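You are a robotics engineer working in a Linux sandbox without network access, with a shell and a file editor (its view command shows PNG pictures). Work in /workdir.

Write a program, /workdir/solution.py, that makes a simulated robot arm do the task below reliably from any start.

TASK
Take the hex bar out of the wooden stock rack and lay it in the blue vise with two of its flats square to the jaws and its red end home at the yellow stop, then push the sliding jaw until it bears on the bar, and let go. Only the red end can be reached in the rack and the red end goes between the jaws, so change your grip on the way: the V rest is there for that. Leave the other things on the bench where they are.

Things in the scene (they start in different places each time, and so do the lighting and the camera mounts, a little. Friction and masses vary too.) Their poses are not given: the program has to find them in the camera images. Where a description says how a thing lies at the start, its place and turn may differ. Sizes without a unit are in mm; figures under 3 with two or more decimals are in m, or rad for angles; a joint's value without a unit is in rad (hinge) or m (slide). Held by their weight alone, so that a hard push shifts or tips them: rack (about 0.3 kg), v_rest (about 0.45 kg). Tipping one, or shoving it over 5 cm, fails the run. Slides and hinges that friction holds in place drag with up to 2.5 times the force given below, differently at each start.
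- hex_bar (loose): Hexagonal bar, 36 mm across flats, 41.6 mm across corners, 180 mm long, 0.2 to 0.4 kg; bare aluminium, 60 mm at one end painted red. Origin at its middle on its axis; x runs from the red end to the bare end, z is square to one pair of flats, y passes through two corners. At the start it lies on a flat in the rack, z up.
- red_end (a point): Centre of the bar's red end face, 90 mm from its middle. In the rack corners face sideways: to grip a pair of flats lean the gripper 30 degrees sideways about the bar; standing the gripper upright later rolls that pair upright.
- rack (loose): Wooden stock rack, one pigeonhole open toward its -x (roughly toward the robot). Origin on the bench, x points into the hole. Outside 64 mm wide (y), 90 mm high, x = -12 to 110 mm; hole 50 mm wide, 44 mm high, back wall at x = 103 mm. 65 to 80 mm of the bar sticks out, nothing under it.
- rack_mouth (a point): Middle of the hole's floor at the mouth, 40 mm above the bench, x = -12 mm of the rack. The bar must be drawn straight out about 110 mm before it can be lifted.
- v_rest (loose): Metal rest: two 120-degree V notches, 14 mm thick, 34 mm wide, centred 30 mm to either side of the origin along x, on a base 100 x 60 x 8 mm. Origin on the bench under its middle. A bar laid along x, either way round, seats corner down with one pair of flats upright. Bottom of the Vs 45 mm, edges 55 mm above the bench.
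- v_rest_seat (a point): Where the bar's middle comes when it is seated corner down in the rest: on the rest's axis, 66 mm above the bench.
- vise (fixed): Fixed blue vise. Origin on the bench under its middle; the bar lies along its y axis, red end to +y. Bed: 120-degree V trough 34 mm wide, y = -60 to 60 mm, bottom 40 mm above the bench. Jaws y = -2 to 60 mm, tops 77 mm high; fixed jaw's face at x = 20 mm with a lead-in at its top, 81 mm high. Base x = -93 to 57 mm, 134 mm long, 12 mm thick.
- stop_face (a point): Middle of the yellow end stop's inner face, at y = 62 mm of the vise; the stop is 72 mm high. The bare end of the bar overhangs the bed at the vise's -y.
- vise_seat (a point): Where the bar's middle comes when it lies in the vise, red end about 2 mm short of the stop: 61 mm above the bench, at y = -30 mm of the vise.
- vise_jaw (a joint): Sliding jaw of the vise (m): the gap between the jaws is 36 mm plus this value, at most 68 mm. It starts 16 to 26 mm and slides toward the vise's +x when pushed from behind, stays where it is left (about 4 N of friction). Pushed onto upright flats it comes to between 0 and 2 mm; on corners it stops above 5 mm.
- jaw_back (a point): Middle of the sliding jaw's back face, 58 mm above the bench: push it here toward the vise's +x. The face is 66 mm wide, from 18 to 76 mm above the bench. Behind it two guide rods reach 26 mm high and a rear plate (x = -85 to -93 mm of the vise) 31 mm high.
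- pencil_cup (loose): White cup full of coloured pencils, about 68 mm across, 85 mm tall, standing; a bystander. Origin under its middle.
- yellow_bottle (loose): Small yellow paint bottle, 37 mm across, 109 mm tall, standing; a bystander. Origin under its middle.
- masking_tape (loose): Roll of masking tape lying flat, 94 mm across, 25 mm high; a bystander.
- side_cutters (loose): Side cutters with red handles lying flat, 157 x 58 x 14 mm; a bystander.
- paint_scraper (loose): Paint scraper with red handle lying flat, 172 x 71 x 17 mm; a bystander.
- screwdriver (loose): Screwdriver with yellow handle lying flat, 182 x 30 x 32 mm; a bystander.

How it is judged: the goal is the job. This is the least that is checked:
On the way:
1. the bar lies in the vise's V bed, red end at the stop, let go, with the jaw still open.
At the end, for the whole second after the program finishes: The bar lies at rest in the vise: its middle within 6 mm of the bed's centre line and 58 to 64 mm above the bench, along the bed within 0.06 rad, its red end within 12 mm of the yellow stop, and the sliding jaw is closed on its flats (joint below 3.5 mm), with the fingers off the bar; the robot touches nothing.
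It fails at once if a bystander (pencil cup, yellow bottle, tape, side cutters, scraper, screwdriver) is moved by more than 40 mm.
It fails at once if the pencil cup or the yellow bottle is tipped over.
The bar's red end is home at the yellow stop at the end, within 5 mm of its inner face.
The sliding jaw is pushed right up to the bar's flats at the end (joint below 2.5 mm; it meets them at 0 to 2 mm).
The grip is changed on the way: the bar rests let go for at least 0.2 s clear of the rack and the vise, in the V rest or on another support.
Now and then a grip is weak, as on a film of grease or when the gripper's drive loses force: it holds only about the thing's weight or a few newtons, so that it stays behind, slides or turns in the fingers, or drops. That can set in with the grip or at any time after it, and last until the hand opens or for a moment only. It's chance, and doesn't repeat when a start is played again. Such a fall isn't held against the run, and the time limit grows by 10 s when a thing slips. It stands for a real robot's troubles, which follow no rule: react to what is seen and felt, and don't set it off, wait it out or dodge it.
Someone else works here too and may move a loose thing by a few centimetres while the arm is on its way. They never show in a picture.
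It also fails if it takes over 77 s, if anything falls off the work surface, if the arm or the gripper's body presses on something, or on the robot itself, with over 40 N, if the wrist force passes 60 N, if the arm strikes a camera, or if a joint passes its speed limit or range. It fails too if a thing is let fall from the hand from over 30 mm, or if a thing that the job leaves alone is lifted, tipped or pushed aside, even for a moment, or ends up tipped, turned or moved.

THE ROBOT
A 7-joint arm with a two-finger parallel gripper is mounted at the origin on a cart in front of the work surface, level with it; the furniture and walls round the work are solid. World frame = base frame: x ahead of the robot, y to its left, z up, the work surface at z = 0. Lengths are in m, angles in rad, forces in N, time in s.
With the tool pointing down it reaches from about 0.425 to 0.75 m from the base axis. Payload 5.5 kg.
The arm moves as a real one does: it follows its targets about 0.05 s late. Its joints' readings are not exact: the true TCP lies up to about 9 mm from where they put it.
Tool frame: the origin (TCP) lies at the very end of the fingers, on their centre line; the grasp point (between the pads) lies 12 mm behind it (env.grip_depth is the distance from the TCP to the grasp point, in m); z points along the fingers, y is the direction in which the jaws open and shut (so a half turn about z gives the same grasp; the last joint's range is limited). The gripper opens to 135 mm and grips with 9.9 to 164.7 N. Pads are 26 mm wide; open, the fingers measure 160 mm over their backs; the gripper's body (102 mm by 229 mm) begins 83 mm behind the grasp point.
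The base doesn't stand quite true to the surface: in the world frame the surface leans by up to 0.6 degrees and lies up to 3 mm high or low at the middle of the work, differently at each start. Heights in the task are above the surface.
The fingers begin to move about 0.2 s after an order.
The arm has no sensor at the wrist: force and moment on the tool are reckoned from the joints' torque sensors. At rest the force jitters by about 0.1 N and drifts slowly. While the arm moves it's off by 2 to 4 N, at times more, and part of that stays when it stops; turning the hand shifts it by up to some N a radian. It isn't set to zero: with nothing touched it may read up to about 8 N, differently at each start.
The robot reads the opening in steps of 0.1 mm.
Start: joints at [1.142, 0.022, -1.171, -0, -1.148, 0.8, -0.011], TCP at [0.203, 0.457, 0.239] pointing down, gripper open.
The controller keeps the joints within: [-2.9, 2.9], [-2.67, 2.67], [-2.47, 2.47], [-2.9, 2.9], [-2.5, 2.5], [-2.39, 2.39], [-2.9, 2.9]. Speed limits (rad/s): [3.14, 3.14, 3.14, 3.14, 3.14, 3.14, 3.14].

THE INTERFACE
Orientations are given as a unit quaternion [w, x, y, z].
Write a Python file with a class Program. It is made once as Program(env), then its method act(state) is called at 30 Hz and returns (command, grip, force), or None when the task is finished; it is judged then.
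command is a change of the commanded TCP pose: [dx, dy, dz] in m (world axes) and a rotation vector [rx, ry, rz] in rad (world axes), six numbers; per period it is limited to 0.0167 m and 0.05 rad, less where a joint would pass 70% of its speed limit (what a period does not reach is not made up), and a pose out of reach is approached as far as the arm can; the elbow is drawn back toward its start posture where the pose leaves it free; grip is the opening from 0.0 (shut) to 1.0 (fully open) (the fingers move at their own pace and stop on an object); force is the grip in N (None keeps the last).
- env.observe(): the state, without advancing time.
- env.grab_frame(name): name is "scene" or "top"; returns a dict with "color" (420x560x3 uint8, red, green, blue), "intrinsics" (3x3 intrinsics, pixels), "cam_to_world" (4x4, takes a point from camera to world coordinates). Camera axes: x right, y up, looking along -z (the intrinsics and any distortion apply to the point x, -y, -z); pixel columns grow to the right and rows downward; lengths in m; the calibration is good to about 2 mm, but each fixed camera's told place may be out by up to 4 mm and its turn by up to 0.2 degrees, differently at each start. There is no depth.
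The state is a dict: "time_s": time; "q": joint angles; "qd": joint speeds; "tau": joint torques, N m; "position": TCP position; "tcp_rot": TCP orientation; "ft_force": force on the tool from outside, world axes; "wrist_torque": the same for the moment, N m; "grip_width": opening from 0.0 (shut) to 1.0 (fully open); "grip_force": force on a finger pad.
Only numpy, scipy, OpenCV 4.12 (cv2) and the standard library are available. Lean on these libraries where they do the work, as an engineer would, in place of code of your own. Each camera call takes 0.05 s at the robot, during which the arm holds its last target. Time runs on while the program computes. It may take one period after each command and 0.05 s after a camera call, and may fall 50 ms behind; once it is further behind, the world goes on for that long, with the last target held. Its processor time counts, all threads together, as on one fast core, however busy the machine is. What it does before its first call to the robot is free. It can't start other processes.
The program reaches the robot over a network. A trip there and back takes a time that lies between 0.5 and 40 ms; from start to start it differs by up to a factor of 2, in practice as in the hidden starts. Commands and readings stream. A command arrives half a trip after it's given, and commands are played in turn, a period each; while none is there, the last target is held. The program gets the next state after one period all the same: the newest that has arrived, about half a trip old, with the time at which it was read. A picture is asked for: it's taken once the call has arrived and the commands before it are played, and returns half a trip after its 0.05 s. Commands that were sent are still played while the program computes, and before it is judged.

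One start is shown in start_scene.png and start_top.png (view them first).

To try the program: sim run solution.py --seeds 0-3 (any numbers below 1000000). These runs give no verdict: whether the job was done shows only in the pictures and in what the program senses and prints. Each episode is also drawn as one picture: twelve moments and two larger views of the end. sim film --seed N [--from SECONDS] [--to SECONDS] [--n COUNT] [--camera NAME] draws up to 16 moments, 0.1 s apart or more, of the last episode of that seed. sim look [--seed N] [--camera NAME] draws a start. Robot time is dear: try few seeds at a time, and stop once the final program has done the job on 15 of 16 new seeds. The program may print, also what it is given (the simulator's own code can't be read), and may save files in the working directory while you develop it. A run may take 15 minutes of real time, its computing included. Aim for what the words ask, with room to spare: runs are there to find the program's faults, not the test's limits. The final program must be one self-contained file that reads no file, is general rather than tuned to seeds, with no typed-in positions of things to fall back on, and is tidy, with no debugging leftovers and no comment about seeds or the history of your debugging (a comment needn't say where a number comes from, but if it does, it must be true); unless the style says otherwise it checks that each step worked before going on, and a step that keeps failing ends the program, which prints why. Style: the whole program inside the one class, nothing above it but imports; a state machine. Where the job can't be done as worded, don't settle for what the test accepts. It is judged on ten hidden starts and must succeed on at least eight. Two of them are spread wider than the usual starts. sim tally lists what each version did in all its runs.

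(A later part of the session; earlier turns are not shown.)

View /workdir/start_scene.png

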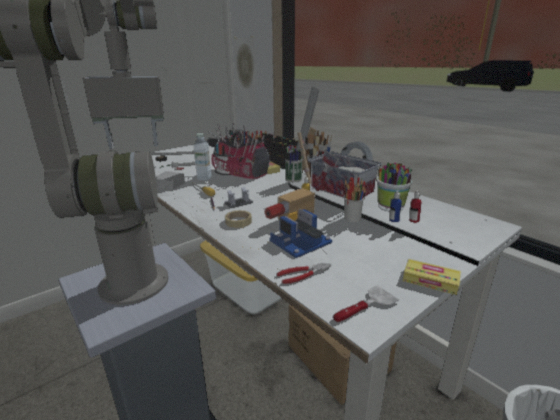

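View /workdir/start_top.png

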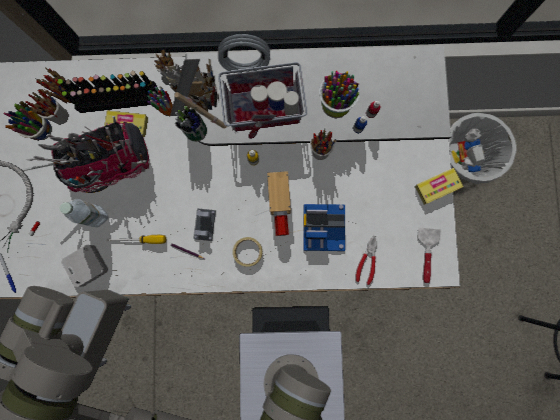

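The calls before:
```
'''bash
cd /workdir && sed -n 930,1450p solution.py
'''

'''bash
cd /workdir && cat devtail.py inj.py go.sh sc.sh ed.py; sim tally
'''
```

```text
        if name == "bench":
            middle = np.array([sum(self.WORK_AREA[0]) / 2, 0, 0])
            return self.pose(middle + (0, 0, value[0]), (*value[1:], 0)) @ self.pose(-middle)
        if name == "bar":
            return self.where(self.support, x, state) @ self.anchor @ self.pose(value[:3], value[3:]) @ self.bar_offset
        if name == "jaw":
            return self.where("vise", x, state) @ self.pose((-value[0], 0, 0))
        return self.where("bench", x, state) @ self.pose((*value[:2], 0), (0, 0, value[2]))

    def relative(self, frame, name):
        return np.linalg.inv(self.where(frame)) @ self.where(name)

    # ------------------------------------------------------------------ models

    @staticmethod
    def solid(parts, plain=(), creases=False):
        """A body of convex parts. The edges of the plain ones are not matched to pictures.

        A row of the edge table is a point, the edge's direction and the normals of its faces.
        """
        planes, edges = [], []
        corners = [np.asarray(part, float) / 1000 for part in (*parts, *plain)]
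        for index, points in enumerate(corners):
            faces = ConvexHull(points).equations
            faces = faces[np.unique(faces.round(5) + 0.0, axis=0, return_index=True)[1]]
            planes.append(faces)
            on_face = np.abs(points @ faces[:, :3].T + faces[:, 3]) < 1e-6
            seams = np.abs(faces[:, 3]) < 1e-6
            seams &= np.abs(faces[:, 2]) < 0.5
            for i, j in itertools.combinations(range(len(faces) if index < len(parts) else 0), 2):
                ends = points[on_face[:, i] & on_face[:, j]]
                if len(ends) == 2 and (len(parts) == 1 or not (seams[i] or seams[j])):
                    length = np.linalg.norm(ends[1] - ends[0])
                    count = int(length / 0.005) if length > 0.009 else 0
                    for point in np.linspace(*ends, count + 2)[1:-1]:
                        edges.append([point, (ends[1] - ends[0]) / length, faces[i, :3], faces[j, :3]])
        most_faces, most_corners = max(map(len, planes)), max(map(len, corners))
        corners = np.array([np.resize(points, (most_corners, 3)) for points in corners])
        return dict(corners=corners, bounds=(corners.min(axis=(0, 1)), corners.max(axis=(0, 1))), creases=creases,
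                    planes=np.array([np.resize(faces, (most_faces, 4)) for faces in planes]),
                    edges=np.reshape(edges, (-1, 4, 3)))

    def build_models(self):
        def box(x, y, z):
            return np.array(list(itertools.product(x, y, z)), float)

        def prism(radius, ends, axis, sides=8):
            ring = np.arange(sides) * 2 * np.pi / sides
            points = [(radius * np.cos(a), radius * np.sin(a), end) for a in ring for end in ends]
            return np.roll(points, axis - 2, axis=1)

        def trough(ends, z, width, thickness):
            """The two halves of a 120-degree V that runs along x."""
            rise = width * np.tan(np.pi / 6)
            section = ((0, 0), (width, rise), (width + thickness / 2, rise - 0.866 * thickness),
                       (0, -thickness / 0.866))
            return [np.array([(end, side * u, z + v) for end in ends for u, v in section]) for side in (1, -1)]

        casing = [(i * (20.6 + 13.8 * np.cos(a)), j * (100.7 + 13.8 * np.sin(a)), z)
                  for i in (1, -1) for j in (1, -1) for a in np.linspace(0, np.pi / 2, 4) for z in (-233, -110.5)]
        return dict(
            vise=self.solid([box((-93, 57), (-67, 67), (2, 13)), box((26, 46.5), (-2, 60), (12, 76)),
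                             box((-16, 16), (62, 68), (40, 71)),
                             *[half[:, [1, 0, 2]] for half in trough((-61, 61), 40, 18.5, 6)]],
                            [box((-16, 16), (-60, 66), (12, 38)), box((-93, -85), (-4, 62), (12, 33)),
                             box((19, 28), (-3, 61), (40, 82))]),
            jaw=self.solid([box((-36.5, -21), (-2, 60), (18, 76))], [box((-21, -15), (-4, 62), (40, 78))]),
            rack=self.solid([box((-12, 110), (-32, 32), (1, 90))], creases=True),
            rest=self.solid([box((-50, 50), (-30, 30), (1, 8)), *trough((-36.5, -23.5), 45, 16.5, 4),
                             *trough((23.5, 36.5), 45, 16.5, 4)],
                            [box((x - 7, x + 7), (-15, 15), (8, 44)) for x in (-30, 30)]),
            bar=self.solid([prism(20.785, (-90, -30), 0, 6), prism(20.785, (-30, 90), 0, 6)], creases=True),
            hand=self.solid([casing], [box((-70, -34), (-20, 20), (-135, -85)), prism(38, (-450, -233), 2),
                                       box((-30, 30), (-114, 114), (-110, -94))]),
            left=self.solid([box((-13, 13), (0, 12), (-90, 0))]),
            right=self.solid([box((-13, 13), (-12, 0), (-90, 0))]),
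            forearm=self.solid([], [box((-60, 60), (-60, 60), (-60, 400)), prism(68, (-95, 95), 1) + (0, 0, 425)]),
            wrist=self.solid([], [box((-45, 45), (-90, -30), (0, 137)), prism(52, (-135, 20), 1) + (0, 0, 137)]),
            cup=self.solid([], [prism(37, (0, 85), 2), prism(42, (85, 138), 2)]),
            bottle=self.solid([], [prism(20, (0, 110), 2)]))

    @staticmethod
    def build_probes():
        """Points of the hand that need room, and for each thing where its colours show from above."""
        def grid(x, y, z, nx, ny):
            return np.array([(a, b, z) for a in np.linspace(*x, nx) for b in np.linspace(*y, ny)]) / 1000

        def border(x, y, z):
            return np.vstack([grid(x, y, z, 5, 2), grid(x, np.multiply(y, 0.6), z, 2, 3)])

        def ring(radius, z, count=12):
            return np.array([(radius * np.cos(a), radius * np.sin(a), z)
                             for a in np.arange(count) * 2 * np.pi / count]) / 1000

        return dict(
            body=np.vstack([grid((-35, 35), (-114, 114), -95, 4, 11), grid((-68, -52), (-18, 18), -88, 2, 2),
                            *[grid((-35, 35), (-114, 114), z, 3, 2) for z in (-125, -160, -195, -230)]]),
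            finger=np.vstack([grid((-13, 13), (0, 12.5), z, 3, 2) for z in (0, -25, -55)]),
            vise=[("blue", 1, np.vstack([grid((-87, -30), (-45, -15), 12, 4, 3), grid((32, 51), (-45, -15), 12, 2, 3),
                                         grid((-88, -68), (-62, 62), 12, 2, 5)])),
                  ("dark", 1, grid((-11, 11), (-54, 54), 47, 2, 7)), ("yellow", 0.5, grid((-8, 8), (65, 65), 72, 3, 1)),
                  ("blue", -1, border((-100, 64), (-75, 75), 6))],
            rack=[("wood", 1, grid((-7, 105), (-27, 27), 90, 7, 4)), ("wood", -0.7, border((-19, 117), (-39, 39), 90)),
                  ("red", 0.2, grid((-65, -45), (-8, 8), 76, 3, 2))],
            rest=[("dark", 1, np.vstack([grid((-45, 45), (-25, 25), 8, 7, 2), grid((-12, 12), (-12, 12), 8, 3, 3)])),
                  ("light", 0.6, grid((-30, 30), (-11, 11), 50, 2, 3)), ("dark", -0.7, border((-56, 56), (-36, 36), 4))],
            red_end=[("red", 1, grid((-25, 25), (-14, 14), 50, 6, 4)), ("red", -1, border((-37, 37), (-27, 27), 50))],
            cup=[("pencil", 1, np.vstack([ring(10, 120, 5), ring(22, 120)])), ("pencil", -1, ring(55, 120))],
            bottle=[("yellow", 1, ring(13, 80)), ("yellow", -2, ring(30, 70)), ("light", 0.3, ring(2, 105, 3))])

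    # ---------------------------------------------------------------- pictures

    def pictures(self):
        frames = [dict(self.env.grab_frame(name), name=name) for name in ("top", "scene")]
        self.state = self.env.observe()
        return [self.prepare(frame, self.state) for frame in frames]

    def prepare(self, frame, state):
        """Adds the gradients and how well each pixel fits each colour, between the picture's black and white."""
        image = frame["color"].astype(np.float32)
        frame.update(state=state, gx=cv2.Scharr(image, -1, 1, 0, scale=1 / 32),
                     gy=cv2.Scharr(image, -1, 0, 1, scale=1 / 32))
        bench = np.mgrid[0.4:0.75:0.02, -0.35:0.35:0.02, 0:1].reshape(3, -1).T
        smooth = cv2.GaussianBlur(image, (0, 0), 0.6)
        black = max(np.percentile(smooth[::3, ::3].min(axis=2), 0.3) - 6, 0.0)
        white = np.percentile(self.sample(smooth, self.project(frame, bench)[None])[0], 75, axis=0)
        r, g, b = cv2.split(np.maximum((smooth - np.float32(black)) / (white - black).astype(np.float32), 0.01))

        def ramp(value, zero, one):
            return np.clip((value - zero) / (one - zero), 0, 1)

        frame["red"] = ramp(np.maximum(g, b) / r, 0.8, 0.65) * ramp((g - b) / r, 0.24, 0.14) * ramp(r, 0.05, 0.1)
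        background = self.backgrounds.get(frame["name"], -255.0)
        change = cv2.blur(functools.reduce(np.maximum, cv2.split(np.abs(smooth - background))), (3, 3))
        frame.update(smooth=smooth, novel=ramp(change, 5, 12))
        if frame["name"] == "top":
            brightest = np.maximum(np.maximum(r, g), b)
            grey = ramp(np.minimum(np.minimum(r, g), b) / brightest, 0.65, 0.8)
            frame.update(
                blue=ramp(r / b, 0.75, 0.6), coloured=1 - grey,
                yellow=ramp(b / g, 0.62, 0.45) * ramp(g / r, 0.55, 0.7) * ramp(r, 0.3, 0.45),
                wood=(ramp(b / r, 0.85, 0.72) * ramp(b / r, 0.3, 0.42) * ramp(g / r, 0.55, 0.68)
                      * ramp(g / r, 1.12, 1.02) * ramp(r, 0.4, 0.6)),
                dark=grey * ramp(brightest, 0.7, 0.45), light=grey * ramp(brightest, 0.5, 0.75),
                pencil=ramp(g, 0.6, 0.4) * ramp(b / r, 0.95, 0.75))
        return frame

    @staticmethod
    def sample(image, pixels):
        return cv2.remap(image, pixels.astype(np.float32), None, cv2.INTER_LINEAR)

    def camera(self, frame, x=None):
        error = (self.x if x is None else x)[self.SLOTS[frame["name"]]]
        return frame["cam_to_world"] @ self.pose(error[:3], error[3:])

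    def project(self, frame, points, x=None):
        matrix = frame["intrinsics"] @ np.diag([1, -1, -1]) @ np.linalg.inv(self.camera(frame, x))[:3]
        if not points.size:
            return points[..., :2]
        return cv2.perspectiveTransform(points.reshape(1, -1, 3), matrix).reshape(*points.shape[:-1], 2)

    def hidden(self, frame, points, names=None):
        """Which points a known body hides from the camera."""
        eye, pixels = self.camera(frame)[:3, 3], self.project(frame, points)
        result = np.zeros(len(points), bool)
        u, v = pixels.T.copy()
        for name in self.found if names is None else names:
            pose, model = self.where(name, state=frame["state"]), self.models[name]
            spans = self.project(frame, self.apply(pose, model["corners"]))
            for (u0, v0), (u1, v1), planes in zip(spans.min(axis=1), spans.max(axis=1),
                                                  model["planes"] @ np.linalg.inv(pose)):
                near = np.flatnonzero((u > u0) & (u < u1) & (v > v0) & (v < v1) & ~result)
                if len(near):
                    height = planes[:, :3] @ points[near].T + planes[:, 3:] + 0.0003
                    climb = planes[:, :3] @ eye[:, None] + planes[:, 3:] + 0.0003 - height
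                    crossing = -height / np.where(np.abs(climb) < 1e-9, 1e-9, climb)
                    result[near] = (np.where(climb < 0, crossing, 0.001).max(axis=0)
                                    < np.where(climb >= 0, crossing, 1.0).min(axis=0))
        return result

    def outline(self, group, frame):
        """The visible edge points of some bodies: by body in its own frame, as pixels, and their normals."""
        eye, owners, local, world = self.camera(frame)[:3, 3], [], [], []
        for name in group:
            pose, model = self.where(name, state=frame["state"]), self.models[name]
            edges = model["edges"]
            view = self.apply(np.linalg.inv(pose), eye) - edges[:, 0]
            first, second = np.einsum("ij,ikj->ki", view, edges[:, 2:]) > 0
            edges = edges[first | second if model["creases"] else first != second]
            owners += [name] * len(edges)
            local.append(edges[:, 0])
            world.append(self.apply(pose, np.stack([edges[:, 0], edges[:, 0] + 0.005 * edges[:, 1]], axis=1)))
        owners, local, world = np.array(owners), np.vstack(local), np.vstack(world)
        pixels = self.project(frame, world)
        along = pixels[:, 1] - pixels[:, 0]
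        length = np.linalg.norm(along, axis=1)
        inside = ((pixels[:, 0] > 8) & (pixels[:, 0] < np.subtract(frame["color"].shape[1::-1], 8))).all(axis=1)
        keep = inside & (length > 0.5) & ~self.hidden(frame, world[:, 0])
        normals = along[keep, ::-1] * (1, -1) / length[keep, None]
        return [(name, local[keep & (owners == name)]) for name in group], pixels[keep, 0], normals

    def gradient(self, frame, pixels, normals):
        """The colour gradient along each row's normal at that row's pixels."""
        x, y = normals.T[:, :, None, None].astype(np.float32)
        return self.sample(frame["gx"], pixels) * x + self.sample(frame["gy"], pixels) * y

    def contrast(self, frame, pixels, normals):
        gradient = self.gradient(frame, pixels, normals)
        return np.sqrt(np.einsum("ijk,ijk->ij", gradient, gradient))

    def slide(self, frame, pixels, normals, reach):
        """How well an outline matches for every whole-pixel shift within reach."""
        shifts = np.mgrid[-reach:reach + 1, -reach:reach + 1].reshape(2, -1).T
        contrast = self.contrast(frame, pixels[:, None] + shifts, normals)
        return shifts, np.mean(contrast / (contrast + 25), axis=0)

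    def match(self, frame, pixels, normals, reach):
        """The offset of the likeliest picture edge along each normal, and its weight."""
        offsets = np.arange(-reach - 1, reach + 1.01, 0.5)
        profile = self.contrast(frame, pixels[:, None] + offsets[:, None] * normals[:, None], normals)
        inner = profile[:, 2:-2]
        peaks = (inner >= profile[:, 1:-3]) & (inner >= profile[:, 3:-1]) & (inner > 6)
        merit = peaks * np.sqrt(inner) * np.exp(-0.5 * (offsets[2:-2] / reach) ** 2)
        best, rows = merit.argmax(axis=1), np.arange(len(pixels))
        before, peak, after = profile[rows, best], profile[rows, best + 2], profile[rows, best + 4]
        fine = np.clip(0.5 * (before - after) / np.minimum(before - 2 * peak + after, -1e-6), -0.5, 0.5)
        return offsets[best + 2] + fine, peaks.any(axis=1) * peak / (peak + 20)

    # -------------------------------------------------------------- the filter

    def assume(self, name, value, sigma):
        slot = self.SLOTS[name]
        self.x[slot] = value
        self.cov[slot, :] = self.cov[:, slot] = 0
        self.cov[slot, slot] = np.diag(np.square(sigma))

    def unknowns(self, name):
        """The entries of the filter's state that a thing's pose depends on."""
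        parent = self.support if name == "bar" else self.PARENTS.get(name)
        own = set(range(len(self.x))[self.SLOTS.get(name, slice(0))])
        return own | self.unknowns(parent) if parent else own
< truncated lines 242-267 >
...)
            for (frame, points, normals, shift, _), jacobian in zip(views, jacobians):
                pixels = predict(frame, points, self.x)
                offset, weight = self.match(frame, pixels + shifted * shift, normals, window)
                weight = (weight / (1 + (offset / tolerance) ** 2))[:, None]
                # The points of one outline share a small error of place and of size.
                shared = np.c_[0.2 * normals, 0.02 * np.sum((pixels - pixels.mean(axis=0)) * normals, axis=1)]
                weighted = weight * jacobian
                weighted -= weight * shared @ np.linalg.solve(shared.T @ (weight * shared) + np.eye(3),
                                                              shared.T @ weighted)
                information += jacobian.T @ weighted
                pull += weighted.T @ (offset + shifted * normals @ shift)
            self.x = self.x + np.linalg.solve(information, pull)
        self.cov = np.linalg.inv(information)

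    # ----------------------------------------------------------- finding things

    def search(self, frame, name, near=None, yaws=(0.0,)):
        """The place and yaw on the bench where a thing's colours fit best, and that fit."""
        probes = self.probes[name]

        def rate(places, angles, probes):
            scores = np.zeros((len(angles), len(places)))
            for (row, angle), (colour, weight, points) in itertools.product(enumerate(angles), probes):
                world = np.c_[places, np.zeros(len(places))][:, None] + self.apply(self.pose(r=(0, 0, angle)), points)
                scores[row] += weight * self.sample(frame[colour], self.project(frame, world)).mean(axis=1)
            return scores / sum(max(weight, 0) for _, weight, _ in probes)

        (x0, x1), (y0, y1) = self.WORK_AREA
        places = np.mgrid[x0:x1:0.007, y0:y1:0.007].reshape(2, -1).T
        if near is not None:
            places = places[np.linalg.norm(places - near, axis=1) < 0.09]
        places = places[np.argsort(-rate(places, yaws[::5], probes[:1]).max(axis=0))[:400]]
        yaws = np.array(yaws)
        for _ in range(2):
            scores = rate(places, yaws, probes)
            row, column = np.unravel_index(scores.argmax(), scores.shape)
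            best = np.r_[places[column], yaws[row]]
            tied = (scores[row] > scores.max() - 0.02) & (np.linalg.norm(places - best[:2], axis=1) < 0.025)
            best[:2] = places[tied].mean(axis=0)
            places = best[:2] + np.mgrid[-4:5, -4:5].reshape(2, -1).T * 0.0015
            yaws = best[2] + np.radians(np.arange(-9, 10, 3) if len(yaws) > 1 else [0])
        return best, scores.max()

    def find_bystanders(self, frame):
        """Places the two tall bystanders, as far as the arm lets them be seen."""
        for name in ("cup", "bottle"):
            place, score = self.search(frame, name, self.bystanders.get(name))
            points = self.probes[name][1][2] + (*place[:2], 0)
            if score > (0.75 if name == "cup" else 0.4) and not self.hidden(frame, points, self.ARM).any():
                self.bystanders[name] = place[:2]
                self.found.add(name)

    def find_clutter(self, frame):
        """Notes the coloured spots on the bench that belong to no modelled thing."""
        (x0, x1), (y0, y1) = self.WORK_AREA
        points = np.mgrid[x0:x1:0.005, y0:y1:0.005, 0.012:0.013].reshape(3, -1).T
        points = points[self.sample(frame["coloured"], self.project(frame, points)[None])[0] > 0.5]
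        for shift in ((0, 0, 0), (0.007, 0, 0), (-0.007, 0, 0), (0, 0.007, 0), (0, -0.007, 0)):
            points = points[~self.hidden(frame, points + shift)]
        unseen = self.hidden(frame, np.c_[self.clutter, np.zeros(len(self.clutter))])
        self.clutter = np.vstack([self.clutter[unseen], points[:, :2]])
        self.clutter_tree = KDTree(self.clutter)

    def keep_backgrounds(self, frames):
        """Keeps the pictures, with the bar blanked out, to tell the bar from other red things later."""
        corners = self.apply(self.where("bar") @ np.diag([1.1, 1.4, 1.4, 1]), self.models["bar"]["corners"][0])
        for frame in frames:
            blank = cv2.convexHull(self.project(frame, corners).round().astype(np.int32))
            self.backgrounds[frame["name"]] = cv2.fillConvexPoly(frame["smooth"], blank, (-255, -255, -255))

    def find_fixture(self, name, frames):
        """Finds the vise, rack or rest: anywhere at first, later near where it was."""
        slot = self.SLOTS[name]
        if name not in self.found:
            place, score = self.search(frames[0], name, yaws=np.radians(np.arange(0, 360, 12)))
            if score < 0.45:
                raise self.GiveUp(f"the {name} is not to be seen")
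            self.assume(name, place, (0.008, 0.008, 0.1))
            self.found.add(name)
            if name == "vise":
                self.assume("jaw", 0.021, [0.004])
                self.found.add("jaw")
            self.fit([(name,)], frames[:1], reach=2)
        elif name != "vise":
            old, before = (self.x.copy(), self.cov.copy()), self.support_for((name,), frames)
            place, score = self.search(frames[0], name, self.x[slot][:2],
                                       self.x[slot][2] + np.radians(np.arange(-48, 49, 12)))
            self.assume(name, place, (0.008, 0.008, 0.1))
            self.fit([(name,)], frames[:1], reach=2)
            if score < 0.35 or self.support_for((name,), frames) < before + 4:
                self.x, self.cov = old

    def support_for(self, group, frames):
        """How much the pictures' edges speak for the present outline of some bodies."""
        total = 0.0
        for frame in frames:
            _, pixels, normals = self.outline(group, frame)
            if len(pixels):
                offset, weight = self.match(frame, pixels, normals, 2.0)
                total += np.sum(weight * (np.abs(offset) < 0.8) - 0.2)
        return total

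    def has_moved(self, name, frames):
        """Whether the edges that a thing showed when it was last found are gone or elsewhere."""
        def steps(frame, pixels, normals):
            """The steps in brightness and in tint across the edges, levelled off."""
            gradient = self.gradient(frame, pixels, normals)
            step = np.vstack([gradient.mean(axis=2), 2 * (gradient[..., 0] - gradient[..., 2])])
            return step / (np.abs(step) + 10)

        shifts = np.mgrid[-12:13, -12:13].reshape(2, -1).T
        near = np.abs(shifts).max(axis=1) <= 1
        here = elsewhere = total = 0.0
        earlier_frames, earlier_x = self.sightings[name]
        for frame, earlier in zip(frames, earlier_frames):
            [(_, points)], pixels, normals = self.outline((name,), frame)
            if len(pixels):
                then = self.project(earlier, self.apply(self.where(name, earlier_x), points), earlier_x)
                expected = steps(earlier, then[:, None], normals)[:, 0]
                scores = expected @ steps(frame, pixels[:, None] + shifts, normals)
                here += scores[near].max()
                elsewhere += scores[~near].max()
                total += expected @ expected
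        self.margin = (here / (total + 1e-9), elsewhere / (total + 1e-9), total)
        return total > 6 and (here < 0.35 * total or elsewhere > here + 0.08 * total)

    def bar_has_moved(self, frames):
        """Whether the pictures speak against the bar still lying where it was."""
        shifts = np.mgrid[-9:10, -9:10].reshape(2, -1).T * 0.005
        poses = np.tile(self.where("bar"), (len(shifts), 1, 1))
        poses[:, :2, 3] += shifts
        scores, near = self.rate_bars(poses, frames), np.abs(shifts).max(axis=1) < 0.007
        self.margin = (scores[near].max(), scores[~near].max())
        return scores[near].max() < -2 or scores[~near].max() > max(scores[near].max() + 3, self.SEEN)

    def follow(self, name, frames):
        """Follows a loose thing that may have been dragged; returns how far it went."""
        slot = self.SLOTS[name]
        before = self.x[slot].copy()
        if self.has_moved(name, frames):
            self.find_fixture(name, frames)
        else:
            self.cov[slot, slot] += np.diag(np.square((0.002, 0.002, 0.02)))
            self.fit([(name,)], frames, reach=2)
        return np.linalg.norm((self.x[slot] - before)[:2])

    def rate_bars(self, poses, frames):
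        """The evidence for each of many poses of the bar, which is taken as a cylinder here.

        Its sides should be edges, its painted end red, and all of it unlike the background.
        """
        poses = np.array(poses)
        middle, axis = poses[:, None, :3, 3], poses[:, None, :3, 0]
        radius, others, total = 0.0195, self.found - {"bar"}, np.zeros(len(poses))
        rims = np.array(list(itertools.product((1, -1), np.linspace(-0.084, 0.084, 13))))
        paint = np.array(list(itertools.product((-0.65, 0, 0.65), np.linspace(-0.0865, -0.0335, 9))))
        metal = np.array(list(itertools.product((-0.45, 0.45), (-0.025, -0.015, 0.005, 0.03, 0.055, 0.07, 0.085))))
        across, along = np.vstack([rims, paint, metal]).T[:, :, None]
        disc = 0.7 * radius * np.exp(1j * np.arange(8) * np.pi / 4)[:, None]
        for frame in frames:
            view = self.camera(frame)[:3, 3] - middle
            view /= np.linalg.norm(view, axis=2, keepdims=True)
            side = np.cross(axis, view)
            sine, cosine = np.linalg.norm(side, axis=2), np.sum(axis * view, axis=2)
            side /= sine[..., None]
            front = np.cross(side, axis)
            points = np.hstack([middle + along * axis + radius * (across * side + np.sqrt(1 - across ** 2) * front),
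                                middle - self.HALF_BAR * axis + disc.real * side + disc.imag * front])
            seen = ~self.hidden(frame, points.reshape(-1, 3), others).reshape(len(poses), -1)
            on_rims, on_paint, on_metal, on_disc = np.split(self.project(frame, points),
                                                            np.cumsum([len(rims), len(paint), len(metal)]), axis=1)
            direction = on_rims[:, 1] - on_rims[:, 0]
            normals = direction[:, ::-1] * (1, -1) / np.linalg.norm(direction, axis=1, keepdims=True)
            contrast = self.contrast(frame, on_rims, normals)
            red, novel = frame["red"], frame["novel"]
            evidence = np.hstack([
                sine * (contrast / (contrast + 15) - 0.3),
                sine * (2 * self.sample(red * novel, on_paint) - 1),
                sine * self.sample(0.6 * novel - 0.4 - red, on_metal),
                1.6 * np.maximum(-cosine, 0) * (2 * self.sample(red * novel, on_disc) - 1)])
            total += np.sum(evidence * seen, axis=1)
        return total

    def see_held_bar(self, frames):
        """Measures the bar in the hand; true if it has slid or turned there."""
        self.hold_bar(self.relative("hand", "bar"))
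        held, hand = self.relative("hand", "bar"), self.where("hand")
        pivot, along = self.pivot(held), self.grip_point(held)

        def rate(degrees, slides):
            slides = slides[np.abs(along - slides) < self.HALF_BAR + 0.012]
            turned = [self.pose(pivot, (0, np.radians(a), 0)) @ self.pose(-pivot) @ held for a in degrees]
            changes = np.array(list(itertools.product(degrees, slides)))
            options = np.repeat(turned, len(slides), axis=0)
            options[:, :3, 3] += options[:, :3, 0] * changes[:, 1:]
            scores = self.rate_bars(hand @ options, frames) - np.minimum(np.abs(changes) @ (0.3, 300), 4.0)
            return scores.max(), changes[scores.argmax()], options[scores.argmax()]

        score, change, option = rate(np.arange(-6, 7, 2), np.arange(-3, 4) * 0.003)
        if score < self.PLAINLY_SEEN or (np.abs(change) > (5, 0.008)).any():
            _, change, _ = rate(np.arange(-104, 105, 4), np.arange(-6, 7) * 0.008)
            far = rate(change[0] + np.arange(-4, 5), change[1] + np.arange(-4, 5) * 0.002)
            score, change, option = max((score, change, option), far, key=lambda r: r[0])
        if score > self.SEEN and (np.abs(change) > (3, 0.005)).any():
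            self.hold_bar(option)
        self.fit([("bar",)], frames, reach=1)
        now = self.relative("hand", "bar")
        turn, slide = np.degrees(np.arccos(min(now[:3, 0] @ held[:3, 0], 1.0))), abs(self.grip_point(now) - along)
        self.last_score = score
        if turn > 4 or slide > 0.006:
            self.say(f"the bar has turned {turn:.0f} degrees and slid {slide * 1000:.0f} mm in the hand")
            return True
        return False

    def find_bar(self, frames):
        """Looks for the loose bar in its three seats and anywhere else; false if it is not seen."""
        def in_rack(x, y):
            sag = self.RACK_HEADROOM / (x + self.HALF_BAR - self.MOUTH_X) if x < self.MOUTH_X else 0.0
            return (self.pose((self.MOUTH_X, y, self.RACK_AXIS_Z), (0, -sag, 0))
                    @ self.pose((x - self.MOUTH_X, 0, 0)))

        corner_down = self.pose(r=(np.pi / 2, 0, 0))
        options = dict(rack=[in_rack(x, y) for x in np.arange(-0.078, 0.016, 0.003) for y in (-0.003, 0, 0.003)])
        if self.backgrounds:
            options["rest"] = [self.pose((x, 0, self.REST_AXIS_Z), (0, 0, a)) @ corner_down
                               for x in np.arange(-0.036, 0.037, 0.003) for a in (0, np.pi)]
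            options["vise"] = [self.pose((0, self.HOME_Y - y, self.VISE_AXIS_Z), (0, 0, -np.pi / 2)) @ corner_down
                               for y in np.arange(0, 0.033, 0.002)]
            options["bench"] = self.loose_bars(frames[0])
        best = (-np.inf, None, None)
        for support, poses in options.items():
            if not len(poses):
                continue
            scores = self.rate_bars(self.where(support) @ poses, frames) - 4.0 * (support == "bench")
            best = max(best, (scores.max(), support, poses[scores.argmax()]), key=lambda b: b[0])
        self.last_score = best[0]
        score, support, pose = best
        if score < self.PLAINLY_SEEN:
            return False
        if support != "bench":
            self.put_bar(support, pose)
        elif pose[2, 3] < 0.028 and self.droop(pose) < 0.09:
            self.put_bar("bench", self.pose((*pose[:2, 3], self.FLATS / 2), (0, 0, np.arctan2(pose[1, 0], pose[0, 0]))))
            self.assume("bar", 0.0, (0.004, 0.004, 0.0015, 0.02, 0.02, 0.06))
        else:
            def support_when_rolled(roll):
                self.put_bar("bench", pose @ self.pose(r=(roll, 0, 0)))
                self.fit([("bar",)], frames, reach=1)
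                return self.support_for(("bar",), frames), self.relative("bench", "bar")

            self.put_bar("bench", max(map(support_when_rolled, np.radians([0, 20, 40])), key=lambda r: r[0])[1])
        self.fit([("bar",)], frames, reach=1)
        return True
```

```text

import pickle, time, os
Base = Program
class Program(Base):
    INJECT = None
    def __init__(s, env):
        Base.__init__(s, env); s.log=[]; s.shots=[]; s.msgs=[]; s.id=os.urandom(5).hex(); s.inj={}; s.out=open('/workdir/data/r%s.pkl'%s.id,'wb'); print('LOG',s.id)
    def say(s, t):
        s.msgs.append((s.state['time_s'], t)); Base.say(s, t); pickle.dump(('msg',s.msgs[-1]),s.out)
    def snap(s):
        return {k:(getattr(s,k).copy() if hasattr(getattr(s,k),'copy') else getattr(s,k)) for k in 'x cov found bystanders clutter support anchor bar_offset holding regripped focus ref'.split()}
    def pictures(s):
        F=Base.pictures(s)
        s.shots.append(dict(frames=[{k:f[k] for k in('color','intrinsics','cam_to_world','name')} for f in F],state=s.state,snap=s.snap(),msg=s.msgs[-1][1])); s.pending=True
        return F
    def has_moved(s,g,F):
        r=Base.has_moved(s,g,F); return r
    def act(s, st):
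        try: r=Base.act(s, st)
        except Exception:
            import traceback; traceback.print_exc(); print(traceback.format_exc()); r=None
        if getattr(s,'pending',0):
            for sh in s.shots: sh['after']=s.snap(); pickle.dump(('shot',sh),s.out)
            s.shots=[]; s.pending=False
        pickle.dump(('log',(st,s.ref.copy(),s.trim.copy(),s.opening,s.force)),s.out); s.out.flush()
        if r is not None and s.INJECT: r=s.INJECT(r)
        return r

def pick():
    import glob
    for n,name in enumerate(open('/workdir/scen.txt').read().split()):
        try: os.close(os.open('/workdir/data/lock%d'%n,os.O_CREAT|os.O_EXCL)); return name
        except FileExistsError: pass
    return 'none'
def inject(s,r):
    I=s.inj
    if 'name' not in I: I['name']=SCEN; print('SCENARIO',I['name'])
    t=s.state['time_s']; names=[m[1] for m in s.msgs]; c,g,f=r; name=I['name']
    speed=np.linalg.norm(c[:2])*30
    if 'move' in name:
        if 'm1' not in I and t>1.5: I['m1']=1; s.x[s.SLOTS['rack']]+=[.018,-.02,.1]
        if 'm2' not in I and 'carry' in names: I['m2']=1; s.x[s.SLOTS['rest']]+=[-.02,.02,-.15]
    second='lay_in_rest' in names
    trig=False
    if name.endswith('1'): trig=names[-1]=='carry' and not second and speed>.2
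    if name.endswith('2'): trig=names[-1]=='carry' and second and speed>.06 and s.state['position'][2]>.11
    if name.endswith('D'): trig=names[-1]=='draw' and speed>.07 and s.depth_in_rack()<.04
    if name.endswith('E'): trig=names[-1]=='draw' and speed>.03
    if name.endswith('V'): trig=names[-1]=='lay_in_vise'
    if name.endswith('R'): trig=names[-1]=='lay_in_rest'
    if trig and 't0' not in I: I['t0']=t; print('INJECT',t)
    if 't0' in I and 'over' not in I:
        if s.opening>0.01: I['over']=1
        elif name.startswith('soft'):
            f=9.9; s.firm=False
        elif name.startswith('weak'): f=9.9
        elif name.startswith('drop'):
            s.firm=False
            if t<I['t0']+.6: g=I.setdefault('w',s.width())/.135+.025
        elif name.startswith('blip'):
            s.firm=False; f=9.9 if t<I['t0']+.6 else f
            if t<I['t0']+.1: g=.0362/.135
    return c,g,f
Program.INJECT=inject
#!/bin/bash
# usage: go.sh seeds [inject file]
cd /workdir; cat solution.py devtail.py $2 > dev.py; sim run dev.py --seeds $1 > out.txt 2>&1; cat out.txt
python3 - <<'P'
import re,os,pickle
t=open('/workdir/out.txt').read()
for m in re.finditer(r'seed (\d+): .*?LOG (\w+)',t,re.S):
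    fn=f'/workdir/data/r{m[2]}.pkl'; D=dict(log=[],shot=[],msg=[]); f=open(fn,'rb')
    try:
        while 1: k,v=pickle.load(f); D[k].append(v)
    except Exception: pass
    pickle.dump((D['log'],D['shot'],D['msg']),open(f'/workdir/data/run{m[1]}.pkl','wb')); os.remove(fn)
P
#!/bin/bash
# sc.sh seed:scenario ...
cd /workdir; rm -f out_*.txt
for a in "$@"; do s=${a%%:*}; n=${a##*:}
 (cat solution.py devtail.py inj.py; echo "SCEN='$n'") > dev_$n.py
done
for a in "$@"; do s=${a%%:*}; n=${a##*:}; sim run dev_$n.py --seeds $s > out_$s.txt 2>&1 & done; wait
cat out_*.txt > out.txt; sed -n '/^python3/,$p' go.sh | bash
grep -v 'LOG\|printed\|^[0-9] run' out.txt | python3 -c "
import sys,re
for l in sys.stdin:
    l=l.rstrip()
    print(('\n'+l+'\n') if l.startswith('seed') and 'drawn' not in l else re.sub(r' s  ',' ',l.strip()).replace('peaks (forces smoothed over 0.04 s; joint_speed as a share of its limit):','')+' | ',end='')
print()"
class Ed:
    def __init__(s,f='solution.py'): s.f=f; s.s=open(f).read()
    def r(s,a,b):
        assert s.s.count(a)==1,(s.s.count(a),a); s.s=s.s.replace(a,b)
    def fn(s,name,new):
        a=s.s.index(f"    def {name}("); import re
        m=re.search(r"\n\n    (def |@|# ---)",s.s[a:]); b=a+m.start()+1 if m else len(s.s)
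        s.s=s.s[:a]+new.strip('\n')+'\n'+s.s[b:]
    def w(s): open(s.f,'w').write(s.s)
versions 1-1: 8 runs
version 2, explore.py: 1 runs, on seeds 2; peak wrist force 28 N, highest fall 0 mm, largest shift of a thing to be left alone 0 mm
version 3, dev.py: 2 runs, on seeds 0-1; peak wrist force 61 N, highest fall 0 mm, largest shift of a thing to be left alone 2 mm
version 4, dev.py: 4 runs, on seeds 0-3; peak wrist force 26 N, highest fall 1 mm, largest shift of a thing to be left alone 4 mm
version 5, dev.py: 4 runs, on seeds 4-7; peak wrist force 51 N, highest fall 103 mm, largest shift of a thing to be left alone 60 mm
version 6, dev_soft1.py: 1 runs, on seeds 7; peak wrist force 64 N, highest fall 0 mm, largest shift of a thing to be left alone 63 mm
version 7, dev_drop2.py: 1 runs, on seeds 6; peak wrist force 28 N, highest fall 0 mm, largest shift of a thing to be left alone 1 mm
version 8, dev_drop1.py: 1 runs, on seeds 1; peak wrist force 30 N, highest fall 0 mm, largest shift of a thing to be left alone 19 mm
version 9, dev_none.py: 1 runs, on seeds 5; peak wrist force 32 N, highest fall 0 mm, largest shift of a thing to be left alone 15 mm
version 10, dev_softD.py: 1 runs, on seeds 5; peak wrist force 28 N, highest fall 0 mm, largest shift of a thing to be left alone 18 mm
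version 11, dev_drop1.py: 1 runs, on seeds 1; peak wrist force 30 N, highest fall 52 mm, largest shift of a thing to be left alone 18 mm
version 12, dev_soft1.py: 1 runs, on seeds 7; peak wrist force 27 N, highest fall 0 mm, largest shift of a thing to be left alone 2 mm
version 13, dev_drop2.py: 1 runs, on seeds 6; peak wrist force 29 N, highest fall 59 mm, largest shift of a thing to be left alone 15 mm
The program as it stands hasn't run.
```

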